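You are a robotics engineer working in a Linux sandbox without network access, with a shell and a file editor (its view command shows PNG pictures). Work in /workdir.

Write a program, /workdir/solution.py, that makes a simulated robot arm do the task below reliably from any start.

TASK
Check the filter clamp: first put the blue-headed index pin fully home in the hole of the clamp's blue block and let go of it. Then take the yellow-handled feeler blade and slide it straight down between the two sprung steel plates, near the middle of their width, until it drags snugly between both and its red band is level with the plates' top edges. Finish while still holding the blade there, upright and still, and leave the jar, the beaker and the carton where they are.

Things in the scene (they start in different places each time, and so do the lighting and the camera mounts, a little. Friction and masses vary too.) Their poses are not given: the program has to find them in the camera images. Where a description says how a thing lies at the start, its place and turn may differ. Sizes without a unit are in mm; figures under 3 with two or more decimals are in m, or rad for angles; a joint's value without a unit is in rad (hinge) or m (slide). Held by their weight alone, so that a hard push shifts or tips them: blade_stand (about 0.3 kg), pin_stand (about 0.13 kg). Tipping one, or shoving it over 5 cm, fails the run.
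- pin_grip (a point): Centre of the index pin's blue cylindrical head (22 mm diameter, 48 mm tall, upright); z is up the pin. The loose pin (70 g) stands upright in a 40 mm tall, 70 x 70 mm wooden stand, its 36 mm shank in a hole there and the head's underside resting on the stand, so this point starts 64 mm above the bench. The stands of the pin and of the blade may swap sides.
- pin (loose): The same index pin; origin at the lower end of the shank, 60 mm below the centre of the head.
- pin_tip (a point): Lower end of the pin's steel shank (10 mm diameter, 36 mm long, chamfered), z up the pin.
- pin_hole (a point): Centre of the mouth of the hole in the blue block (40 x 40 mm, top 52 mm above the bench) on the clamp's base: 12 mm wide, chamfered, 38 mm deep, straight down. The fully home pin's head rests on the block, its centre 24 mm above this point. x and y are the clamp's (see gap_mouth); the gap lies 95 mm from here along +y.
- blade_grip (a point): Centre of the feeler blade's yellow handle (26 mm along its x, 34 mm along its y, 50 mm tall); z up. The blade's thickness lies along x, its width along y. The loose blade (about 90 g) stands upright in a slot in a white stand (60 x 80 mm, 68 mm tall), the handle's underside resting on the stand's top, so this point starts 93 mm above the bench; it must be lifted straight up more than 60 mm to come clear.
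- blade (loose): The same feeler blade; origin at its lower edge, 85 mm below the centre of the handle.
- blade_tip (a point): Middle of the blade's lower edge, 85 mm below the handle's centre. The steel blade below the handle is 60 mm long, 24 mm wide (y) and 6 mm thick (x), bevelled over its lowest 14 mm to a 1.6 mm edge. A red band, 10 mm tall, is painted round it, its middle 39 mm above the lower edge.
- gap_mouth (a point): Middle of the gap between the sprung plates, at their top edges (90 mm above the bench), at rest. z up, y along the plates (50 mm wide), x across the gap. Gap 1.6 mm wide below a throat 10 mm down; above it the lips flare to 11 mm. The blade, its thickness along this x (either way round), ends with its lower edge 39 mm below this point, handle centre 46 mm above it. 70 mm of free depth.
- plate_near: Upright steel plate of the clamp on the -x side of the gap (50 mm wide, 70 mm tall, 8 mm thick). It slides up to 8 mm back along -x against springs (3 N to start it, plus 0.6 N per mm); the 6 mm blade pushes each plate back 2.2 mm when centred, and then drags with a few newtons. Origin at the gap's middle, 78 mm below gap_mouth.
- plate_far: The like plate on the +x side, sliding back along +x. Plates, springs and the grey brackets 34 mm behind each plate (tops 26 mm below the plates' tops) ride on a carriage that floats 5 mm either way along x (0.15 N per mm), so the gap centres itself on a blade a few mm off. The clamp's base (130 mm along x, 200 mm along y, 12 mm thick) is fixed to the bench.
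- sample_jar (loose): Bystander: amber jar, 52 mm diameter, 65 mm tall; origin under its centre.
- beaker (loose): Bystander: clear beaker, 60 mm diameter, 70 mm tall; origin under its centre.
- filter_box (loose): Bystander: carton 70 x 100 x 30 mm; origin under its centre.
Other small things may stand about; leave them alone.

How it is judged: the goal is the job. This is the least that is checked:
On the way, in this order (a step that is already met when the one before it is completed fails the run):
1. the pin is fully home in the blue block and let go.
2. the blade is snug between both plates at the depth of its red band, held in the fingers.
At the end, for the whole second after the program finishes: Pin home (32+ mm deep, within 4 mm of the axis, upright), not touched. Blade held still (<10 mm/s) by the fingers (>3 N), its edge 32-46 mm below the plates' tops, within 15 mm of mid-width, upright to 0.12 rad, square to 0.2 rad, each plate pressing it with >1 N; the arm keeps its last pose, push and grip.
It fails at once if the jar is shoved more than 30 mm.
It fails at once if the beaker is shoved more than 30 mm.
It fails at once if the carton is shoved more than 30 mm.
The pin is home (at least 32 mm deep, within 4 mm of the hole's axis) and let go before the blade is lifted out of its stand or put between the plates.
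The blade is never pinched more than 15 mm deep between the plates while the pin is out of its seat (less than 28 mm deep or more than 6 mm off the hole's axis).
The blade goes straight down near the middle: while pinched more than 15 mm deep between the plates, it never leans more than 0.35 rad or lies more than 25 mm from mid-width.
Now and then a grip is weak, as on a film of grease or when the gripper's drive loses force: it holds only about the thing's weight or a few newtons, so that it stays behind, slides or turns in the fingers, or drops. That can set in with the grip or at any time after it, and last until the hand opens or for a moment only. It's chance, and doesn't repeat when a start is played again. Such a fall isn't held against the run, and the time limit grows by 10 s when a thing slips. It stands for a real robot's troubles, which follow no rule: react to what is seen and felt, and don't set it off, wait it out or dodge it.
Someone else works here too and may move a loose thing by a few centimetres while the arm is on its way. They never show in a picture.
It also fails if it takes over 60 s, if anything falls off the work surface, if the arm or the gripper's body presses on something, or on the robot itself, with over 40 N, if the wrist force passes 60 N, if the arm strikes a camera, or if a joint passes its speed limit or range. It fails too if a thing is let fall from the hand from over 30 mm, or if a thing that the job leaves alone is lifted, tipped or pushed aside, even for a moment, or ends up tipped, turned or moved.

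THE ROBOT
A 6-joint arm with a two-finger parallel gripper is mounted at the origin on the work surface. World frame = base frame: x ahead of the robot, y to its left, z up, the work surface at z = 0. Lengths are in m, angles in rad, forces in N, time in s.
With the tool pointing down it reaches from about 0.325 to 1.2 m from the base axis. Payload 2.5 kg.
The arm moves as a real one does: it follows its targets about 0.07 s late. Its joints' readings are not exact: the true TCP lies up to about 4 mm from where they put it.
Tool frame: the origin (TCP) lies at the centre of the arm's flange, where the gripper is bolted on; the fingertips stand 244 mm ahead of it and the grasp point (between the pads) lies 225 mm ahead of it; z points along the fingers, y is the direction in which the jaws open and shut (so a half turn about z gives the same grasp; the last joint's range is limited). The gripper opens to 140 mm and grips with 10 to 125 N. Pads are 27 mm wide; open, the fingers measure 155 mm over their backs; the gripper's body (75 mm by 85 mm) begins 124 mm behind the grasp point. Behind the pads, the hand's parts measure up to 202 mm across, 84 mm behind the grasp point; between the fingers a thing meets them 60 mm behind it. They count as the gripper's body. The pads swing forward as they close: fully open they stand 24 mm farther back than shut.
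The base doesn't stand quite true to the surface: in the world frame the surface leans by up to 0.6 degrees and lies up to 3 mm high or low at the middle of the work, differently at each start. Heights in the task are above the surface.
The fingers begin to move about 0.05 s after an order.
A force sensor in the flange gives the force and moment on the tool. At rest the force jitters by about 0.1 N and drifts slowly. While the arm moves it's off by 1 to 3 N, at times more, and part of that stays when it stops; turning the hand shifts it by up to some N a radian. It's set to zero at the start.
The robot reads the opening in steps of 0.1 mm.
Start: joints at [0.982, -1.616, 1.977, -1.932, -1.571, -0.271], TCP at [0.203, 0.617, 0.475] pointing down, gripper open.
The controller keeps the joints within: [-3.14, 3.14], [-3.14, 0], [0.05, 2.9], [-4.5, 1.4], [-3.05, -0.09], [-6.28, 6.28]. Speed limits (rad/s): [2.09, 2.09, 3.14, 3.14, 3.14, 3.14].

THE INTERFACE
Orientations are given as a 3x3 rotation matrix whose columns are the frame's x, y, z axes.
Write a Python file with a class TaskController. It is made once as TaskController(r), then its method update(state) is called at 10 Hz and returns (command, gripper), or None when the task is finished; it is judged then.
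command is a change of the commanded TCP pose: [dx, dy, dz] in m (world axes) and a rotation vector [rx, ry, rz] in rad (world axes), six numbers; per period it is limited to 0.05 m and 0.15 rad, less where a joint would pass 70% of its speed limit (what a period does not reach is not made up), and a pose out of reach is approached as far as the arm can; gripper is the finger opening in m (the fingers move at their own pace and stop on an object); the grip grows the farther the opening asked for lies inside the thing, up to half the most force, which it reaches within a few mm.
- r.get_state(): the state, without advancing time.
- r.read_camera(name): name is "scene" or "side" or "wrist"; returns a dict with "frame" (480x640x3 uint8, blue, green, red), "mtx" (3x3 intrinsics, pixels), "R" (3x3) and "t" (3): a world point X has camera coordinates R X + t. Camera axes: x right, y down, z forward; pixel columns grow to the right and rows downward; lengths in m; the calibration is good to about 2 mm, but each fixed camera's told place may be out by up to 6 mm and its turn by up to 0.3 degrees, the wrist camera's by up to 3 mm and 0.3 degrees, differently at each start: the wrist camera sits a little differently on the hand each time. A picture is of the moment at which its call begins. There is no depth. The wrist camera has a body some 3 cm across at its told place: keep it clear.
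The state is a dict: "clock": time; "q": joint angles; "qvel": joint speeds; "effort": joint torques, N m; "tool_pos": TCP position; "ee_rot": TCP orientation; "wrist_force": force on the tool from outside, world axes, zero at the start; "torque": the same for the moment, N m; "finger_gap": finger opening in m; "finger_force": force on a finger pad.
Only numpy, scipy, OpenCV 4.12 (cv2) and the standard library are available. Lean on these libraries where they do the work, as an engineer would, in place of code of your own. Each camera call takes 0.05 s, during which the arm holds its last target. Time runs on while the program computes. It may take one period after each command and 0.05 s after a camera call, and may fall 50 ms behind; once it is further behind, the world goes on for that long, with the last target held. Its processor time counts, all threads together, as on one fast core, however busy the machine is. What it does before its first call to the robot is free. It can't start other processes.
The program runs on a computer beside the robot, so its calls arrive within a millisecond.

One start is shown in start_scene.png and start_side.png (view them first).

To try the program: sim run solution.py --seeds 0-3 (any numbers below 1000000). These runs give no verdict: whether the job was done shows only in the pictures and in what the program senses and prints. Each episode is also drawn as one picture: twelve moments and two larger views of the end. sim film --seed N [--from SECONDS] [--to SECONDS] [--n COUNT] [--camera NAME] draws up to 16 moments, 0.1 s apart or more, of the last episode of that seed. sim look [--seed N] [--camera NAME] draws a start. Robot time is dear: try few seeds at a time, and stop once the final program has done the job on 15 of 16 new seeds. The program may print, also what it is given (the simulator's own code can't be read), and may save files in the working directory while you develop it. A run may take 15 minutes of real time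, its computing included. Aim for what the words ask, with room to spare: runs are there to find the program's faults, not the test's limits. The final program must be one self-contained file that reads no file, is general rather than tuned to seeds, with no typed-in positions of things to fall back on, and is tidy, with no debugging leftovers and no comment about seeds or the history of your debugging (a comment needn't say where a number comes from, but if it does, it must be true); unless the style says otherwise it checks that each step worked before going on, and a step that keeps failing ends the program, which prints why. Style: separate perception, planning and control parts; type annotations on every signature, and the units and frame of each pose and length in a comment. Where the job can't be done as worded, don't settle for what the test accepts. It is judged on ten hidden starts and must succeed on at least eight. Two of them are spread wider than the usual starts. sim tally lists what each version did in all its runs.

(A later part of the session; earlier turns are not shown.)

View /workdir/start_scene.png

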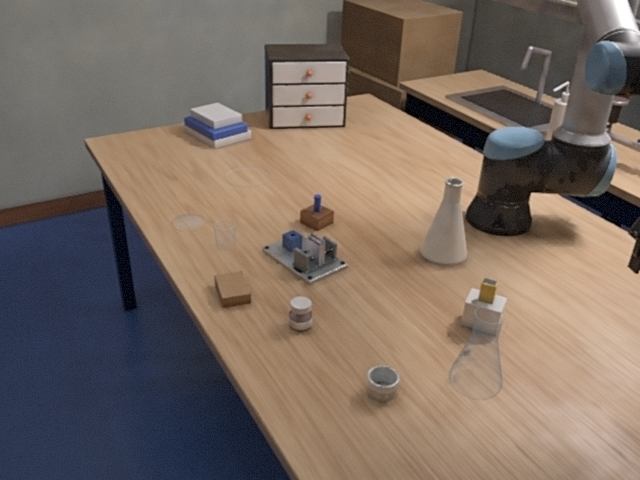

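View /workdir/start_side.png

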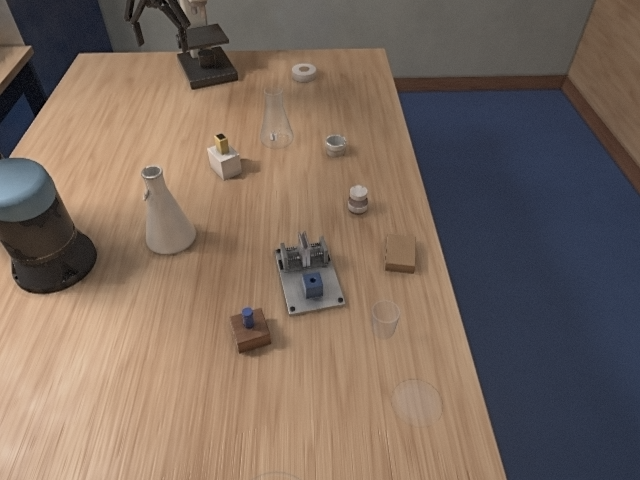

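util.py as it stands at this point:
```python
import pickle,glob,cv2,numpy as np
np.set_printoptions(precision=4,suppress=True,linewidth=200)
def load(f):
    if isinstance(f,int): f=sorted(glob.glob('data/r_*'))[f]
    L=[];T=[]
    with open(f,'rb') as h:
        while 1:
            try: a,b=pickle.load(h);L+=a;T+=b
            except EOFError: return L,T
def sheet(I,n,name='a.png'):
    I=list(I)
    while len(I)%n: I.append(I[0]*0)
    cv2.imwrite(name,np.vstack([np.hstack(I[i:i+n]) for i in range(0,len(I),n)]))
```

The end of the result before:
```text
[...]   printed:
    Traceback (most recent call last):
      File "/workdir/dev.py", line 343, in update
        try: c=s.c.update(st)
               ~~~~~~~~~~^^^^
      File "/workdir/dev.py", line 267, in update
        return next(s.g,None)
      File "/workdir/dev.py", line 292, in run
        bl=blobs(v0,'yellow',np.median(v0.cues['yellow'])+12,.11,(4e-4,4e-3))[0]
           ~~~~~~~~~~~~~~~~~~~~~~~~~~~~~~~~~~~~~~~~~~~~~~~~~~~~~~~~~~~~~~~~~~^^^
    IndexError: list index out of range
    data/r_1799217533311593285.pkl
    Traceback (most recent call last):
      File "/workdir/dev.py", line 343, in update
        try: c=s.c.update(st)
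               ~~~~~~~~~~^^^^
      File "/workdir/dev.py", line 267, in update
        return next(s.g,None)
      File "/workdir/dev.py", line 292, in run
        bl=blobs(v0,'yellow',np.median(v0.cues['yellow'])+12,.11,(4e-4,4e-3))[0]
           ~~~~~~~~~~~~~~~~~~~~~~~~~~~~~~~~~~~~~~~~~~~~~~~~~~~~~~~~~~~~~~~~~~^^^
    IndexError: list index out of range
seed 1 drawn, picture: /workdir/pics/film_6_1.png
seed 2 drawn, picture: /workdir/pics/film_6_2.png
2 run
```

```bash
cd /workdir; cat > t6.py <<'E'
from util import *
L,T=load(0);W=[c['frame'] for n,s,c in L if n=='wrist'];print(len(W))
sheet([cv2.resize(w[180:400,170:410],None,fx=2,fy=2,interpolation=cv2.INTER_CUBIC) for w in W[5:13]+W[14:]],4)
L2,T2=load(1);sheet([L2[0][2]['frame'],W[-1]],2,'b.png')
print([(round(t['clock'],1),round(t['finger_gap']*1e3,1),round(t['finger_force'])) for t in T[::2]])
E
python3 t6.py
```

View /workdir/a.png

View /workdir/b.png

```text
1
Traceback (most recent call last):
  File "/workdir/t6.py", line 3, in <module>
    sheet([cv2.resize(w[180:400,170:410],None,fx=2,fy=2,interpolation=cv2.INTER_CUBIC) for w in W[5:13]+W[14:]],4)
    ~~~~~^^^^^^^^^^^^^^^^^^^^^^^^^^^^^^^^^^^^^^^^^^^^^^^^^^^^^^^^^^^^^^^^^^^^^^^^^^^^^^^^^^^^^^^^^^^^^^^^^^^^^^^^^
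  File "/workdir/util.py", line 13, in sheet
    cv2.imwrite(name,np.vstack([np.hstack(I[i:i+n]) for i in range(0,len(I),n)]))
                     ~~~~~~~~~^^^^^^^^^^^^^^^^^^^^^^^^^^^^^^^^^^^^^^^^^^^^^^^^^^
ValueError: need at least one array to concatenate
```

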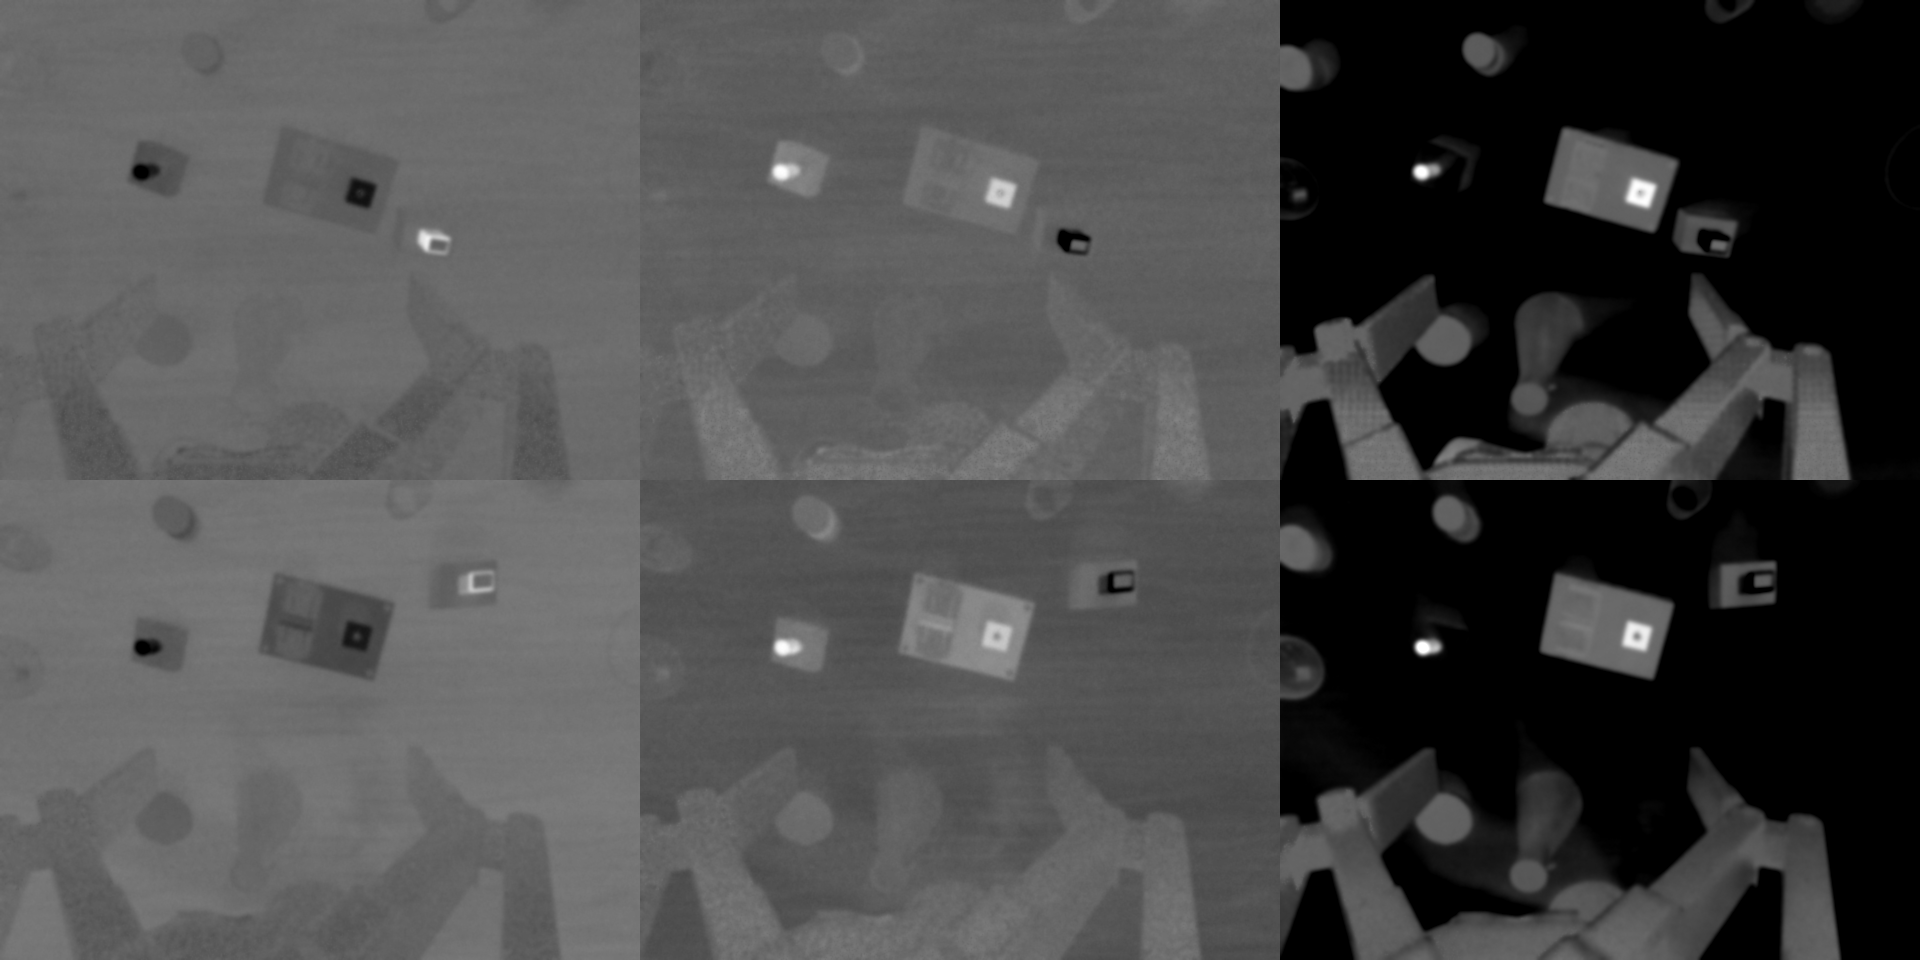

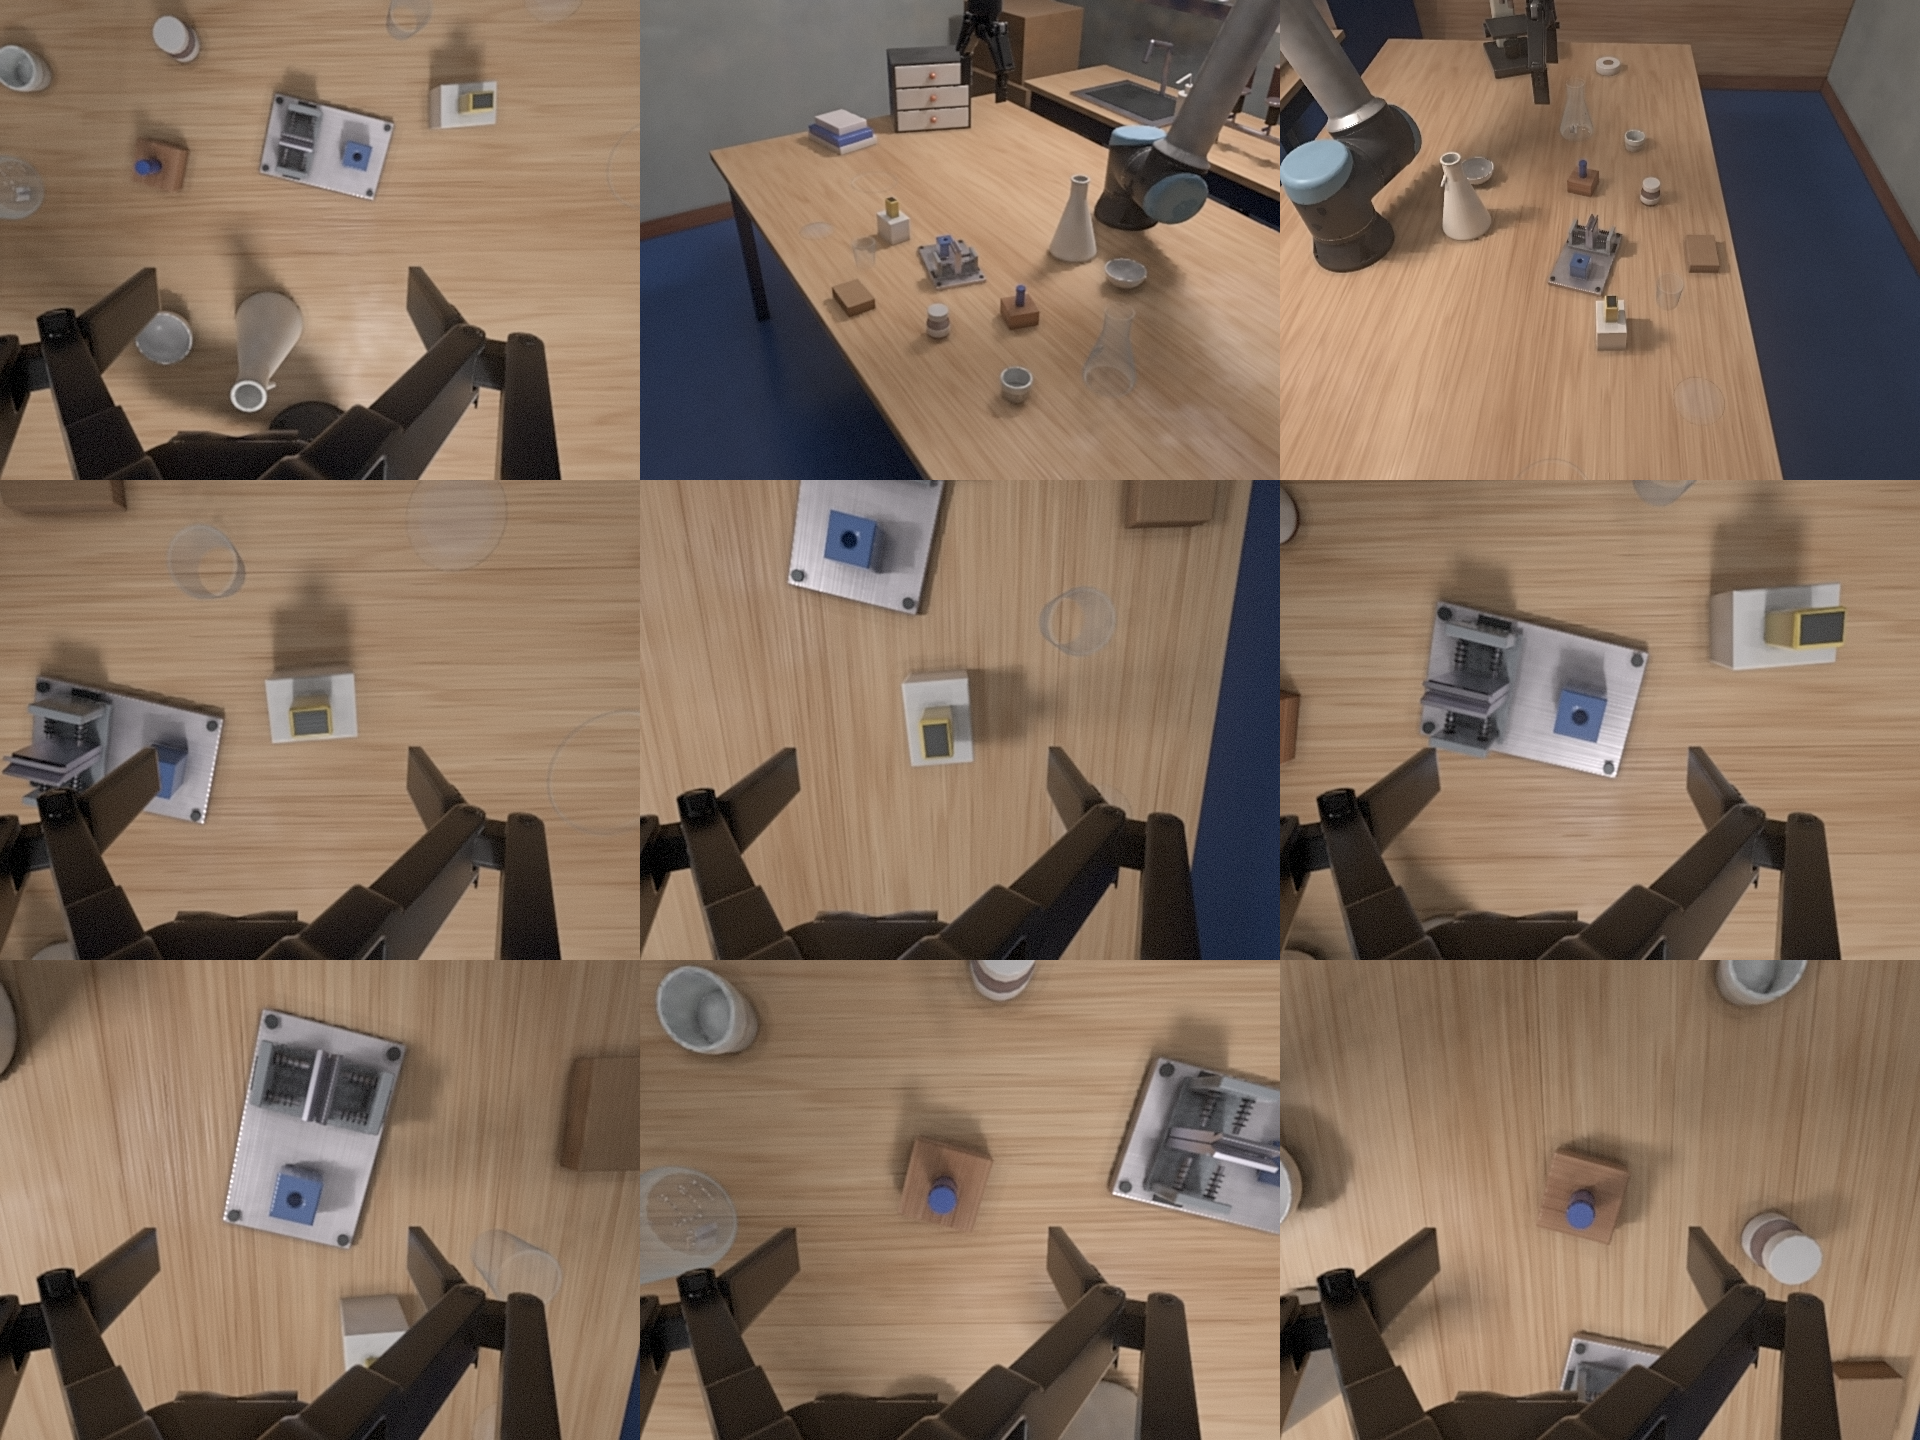

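```bash
cd /workdir; rm a.png b.png; sed -i 's/L,T=load(0)/L,T=load(1)/; s/L2,T2=load(1)/L2,T2=load(0)/' t6.py; python3 t6.py
```

View /workdir/a.png

View /workdir/b.png

```text
21
[(0.0, 140.0, 0), (0.2, 140.0, 0), (0.4, 140.0, 0), (0.6, 140.0, 0), (0.8, 140.0, 0), (1.0, 140.0, 0), (1.2, 140.0, 0), (1.4, 140.0, 0), (1.6, 140.0, 0), (1.8, 140.0, 0), (2.0, 140.0, 0), (2.2, 140.0, 0), (2.4, 140.0, 0), (2.6, 140.0, 0), (2.8, 140.0, 0), (3.1, 140.0, 0), (3.4, 140.0, 0), (3.5, 140.0, 0), (3.8, 140.0, 0), (4.0, 140.0, 0), (4.2, 140.0, 0), (4.3, 140.0, 0), (4.6, 130.1, 0), (4.8, 80.2, 0), (5.0, 70.0, 0), (5.2, 70.0, 0), (5.4, 70.0, 0), (5.6, 70.0, 0), (5.8, 70.0, 0), (6.0, 70.0, 0), (6.2, 70.0, 0), (6.4, 70.0, 0), (6.7, 70.0, 0), (6.8, 70.0, 0), (7.0, 70.0, 0), (7.2, 70.0, 0), (7.5, 70.0, 0), (7.7, 70.0, 0), (7.9, 70.0, 0), (8.1, 70.0, 0), (8.3, 70.0, 0), (8.6, 70.0, 0), (8.8, 70.0, 0), (8.9, 70.0, 0), (9.2, 35.1, 0), (9.4, 18.5, 61), (9.6, 19.8, 25), (9.8, 19.9, 24), (10.1, 19.9, 24), (10.2, 19.9, 24), (10.4, 19.9, 24), (10.7, 19.9, 24), (10.9, 19.9, 24), (11.1, 19.9, 24), (11.3, 19.9, 24), (11.5, 19.9, 24), (11.7, 19.9, 24), (11.9, 19.9, 24), (12.2, 19.9, 24), (12.3, 19.9, 24), (12.6, 19.9, 24), (12.9, 19.9, 24), (13.1, 19.9, 24), (13.3, 19.9, 24), (13.5, 19.9, 24), (13.7, 19.9, 24), (13.9, 19.9, 24), (14.1, 19.9, 24), (14.3, 19.9, 24), (14.5, 19.9, 24), (14.7, 19.9, 24), (14.9, 19.9, 24), (15.1, 19.9, 24), (15.3, 19.9, 24), (15.5, 19.9, 24), (15.7, 19.9, 24), (15.9, 19.9, 24), (16.1, 19.9, 24), (16.3, 19.9, 24), (16.5, 19.9, 24), (16.7, 19.9, 24), (16.9, 19.9, 24), (17.1, 19.9, 24), (17.3, 19.9, 24), (17.5, 19.9, 24), (17.7, 19.9, 24), (17.9, 19.9, 24), (18.1, 19.9, 25), (18.3, 20.0, 24), (18.5, 20.0, 24), (18.7, 20.0, 24), (18.9, 54.8, 0), (19.1, 70.0, 0), (19.4, 70.0, 0), (19.6, 70.0, 0), (19.8, 70.0, 0), (20.0, 70.0, 0), (20.2, 70.0, 0), (20.4, 70.0, 0), (20.6, 70.0, 0), (20.9, 70.0, 0), (21.1, 70.0, 0), (21.2, 70.0, 0), (21.5, 70.0, 0), (21.7, 70.0, 0), (21.9, 70.0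, 0), (22.1, 70.0, 0), (22.3, 70.0, 0), (22.6, 70.0, 0), (22.8, 70.0, 0), (22.9, 70.0, 0), (23.2, 60.1, 0), (23.4, 24.4, 61), (23.6, 24.4, 61), (23.8, 24.4, 61), (24.0, 24.4, 61), (24.2, 24.4, 61), (24.4, 24.4, 61), (24.6, 24.4, 61), (24.9, 24.4, 61), (25.1, 24.4, 61), (25.3, 24.4, 61), (25.5, 24.4, 61), (25.7, 24.4, 61), (25.9, 24.4, 61), (26.1, 24.4, 61), (26.3, 24.4, 61), (26.5, 24.4, 61), (26.7, 24.4, 61), (26.9, 24.4, 61), (27.1, 24.4, 61), (27.4, 24.4, 61), (27.7, 24.4, 61), (27.9, 24.4, 61), (28.1, 24.4, 61), (28.3, 24.4, 61), (28.5, 24.4, 61), (28.7, 24.4, 61), (28.9, 24.4, 61), (29.1, 24.4, 61), (29.3, 24.4, 61), (29.5, 24.4, 61), (29.7, 24.4, 61), (29.9, 24.4, 61), (30.1, 24.4, 61), (30.3, 24.4, 61), (30.5, 24.4, 61), (30.7, 24.4, 61), (30.9, 24.4, 61), (31.1, 24.4, 61), (31.3, 24.4, 61), (31.5, 24.4, 61), (31.7, 24.4, 61), (31.9, 24.4, 61), (32.1, 24.4, 61), (32.3, 24.4, 61), (32.5, 24.4, 61), (32.7, 24.4, 61), (32.9, 24.4, 61)]
```

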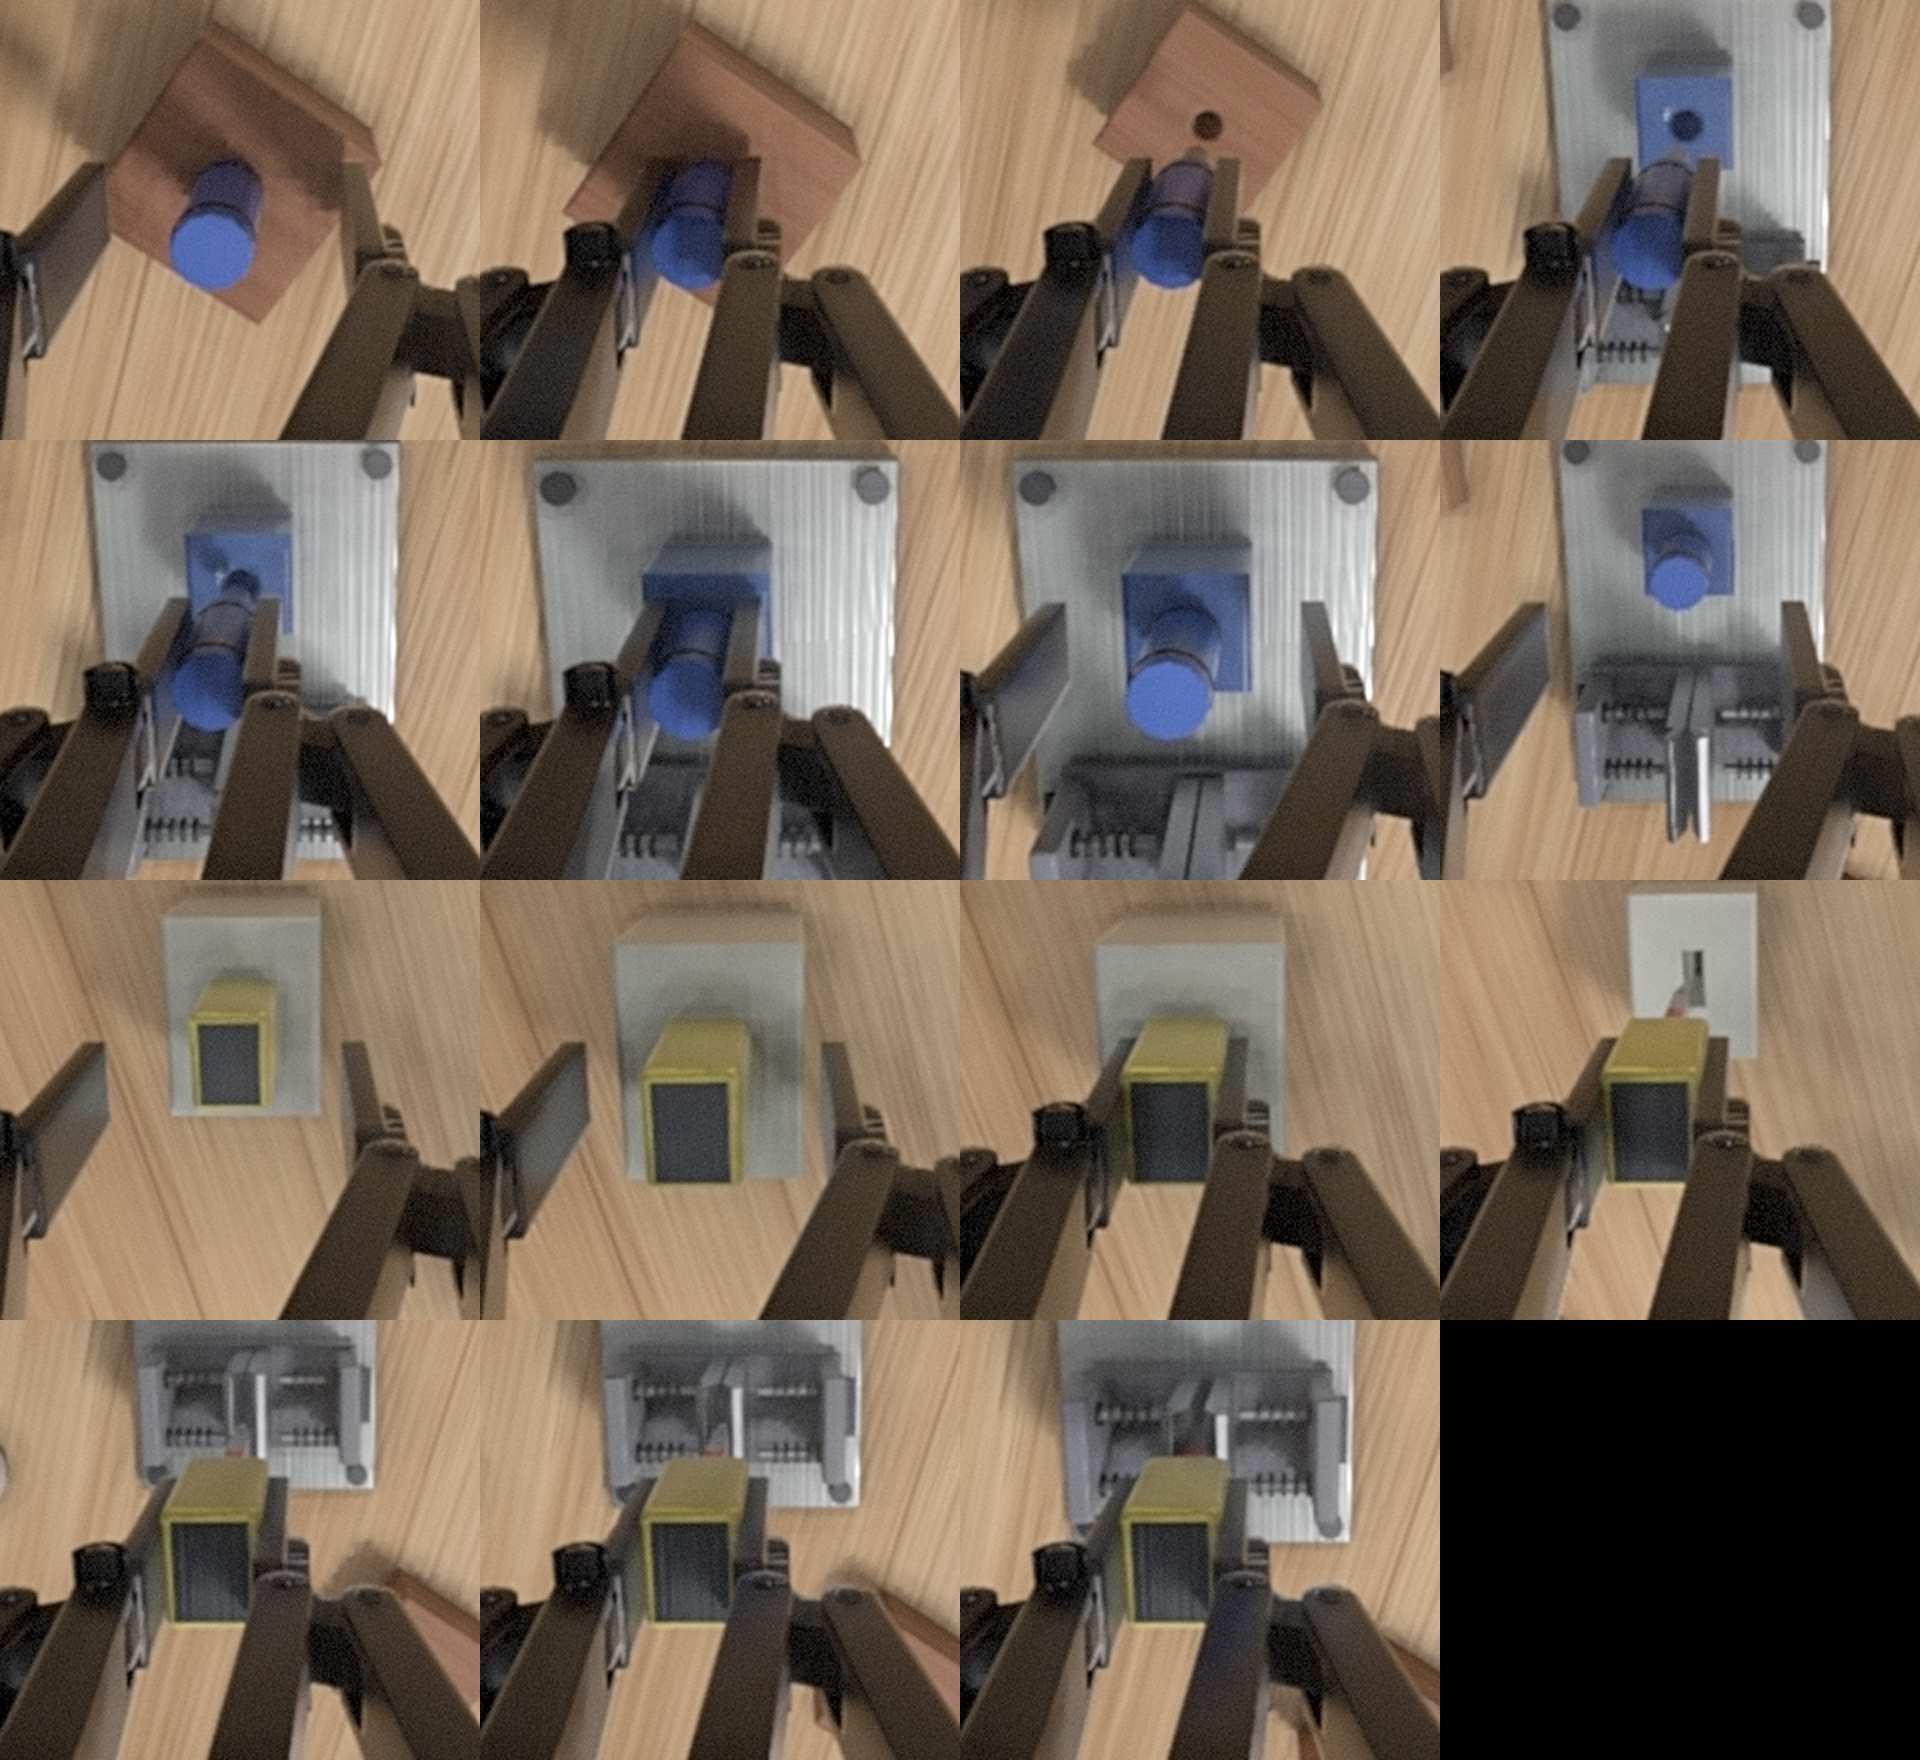

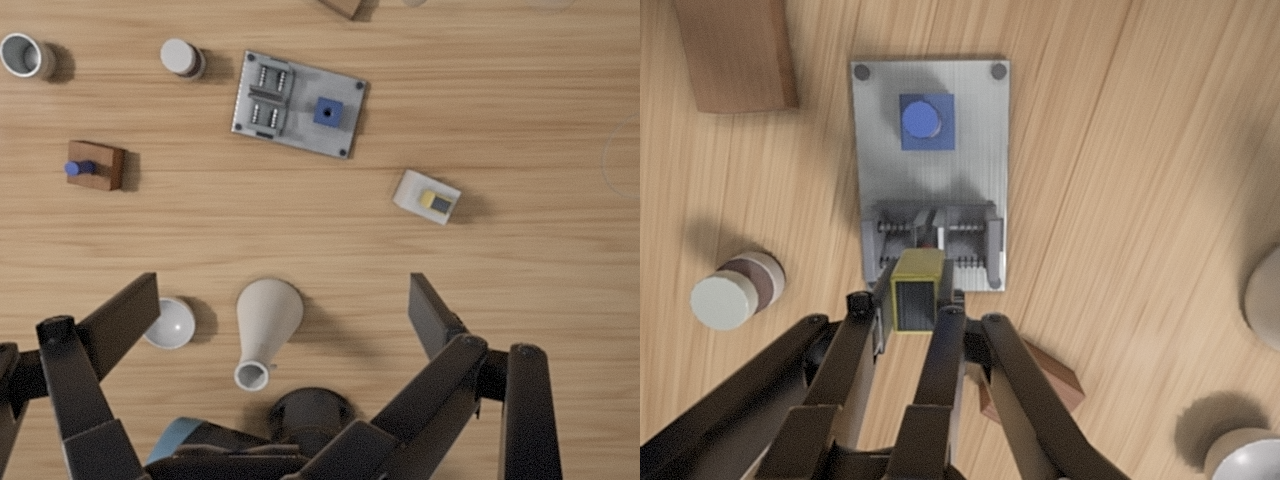

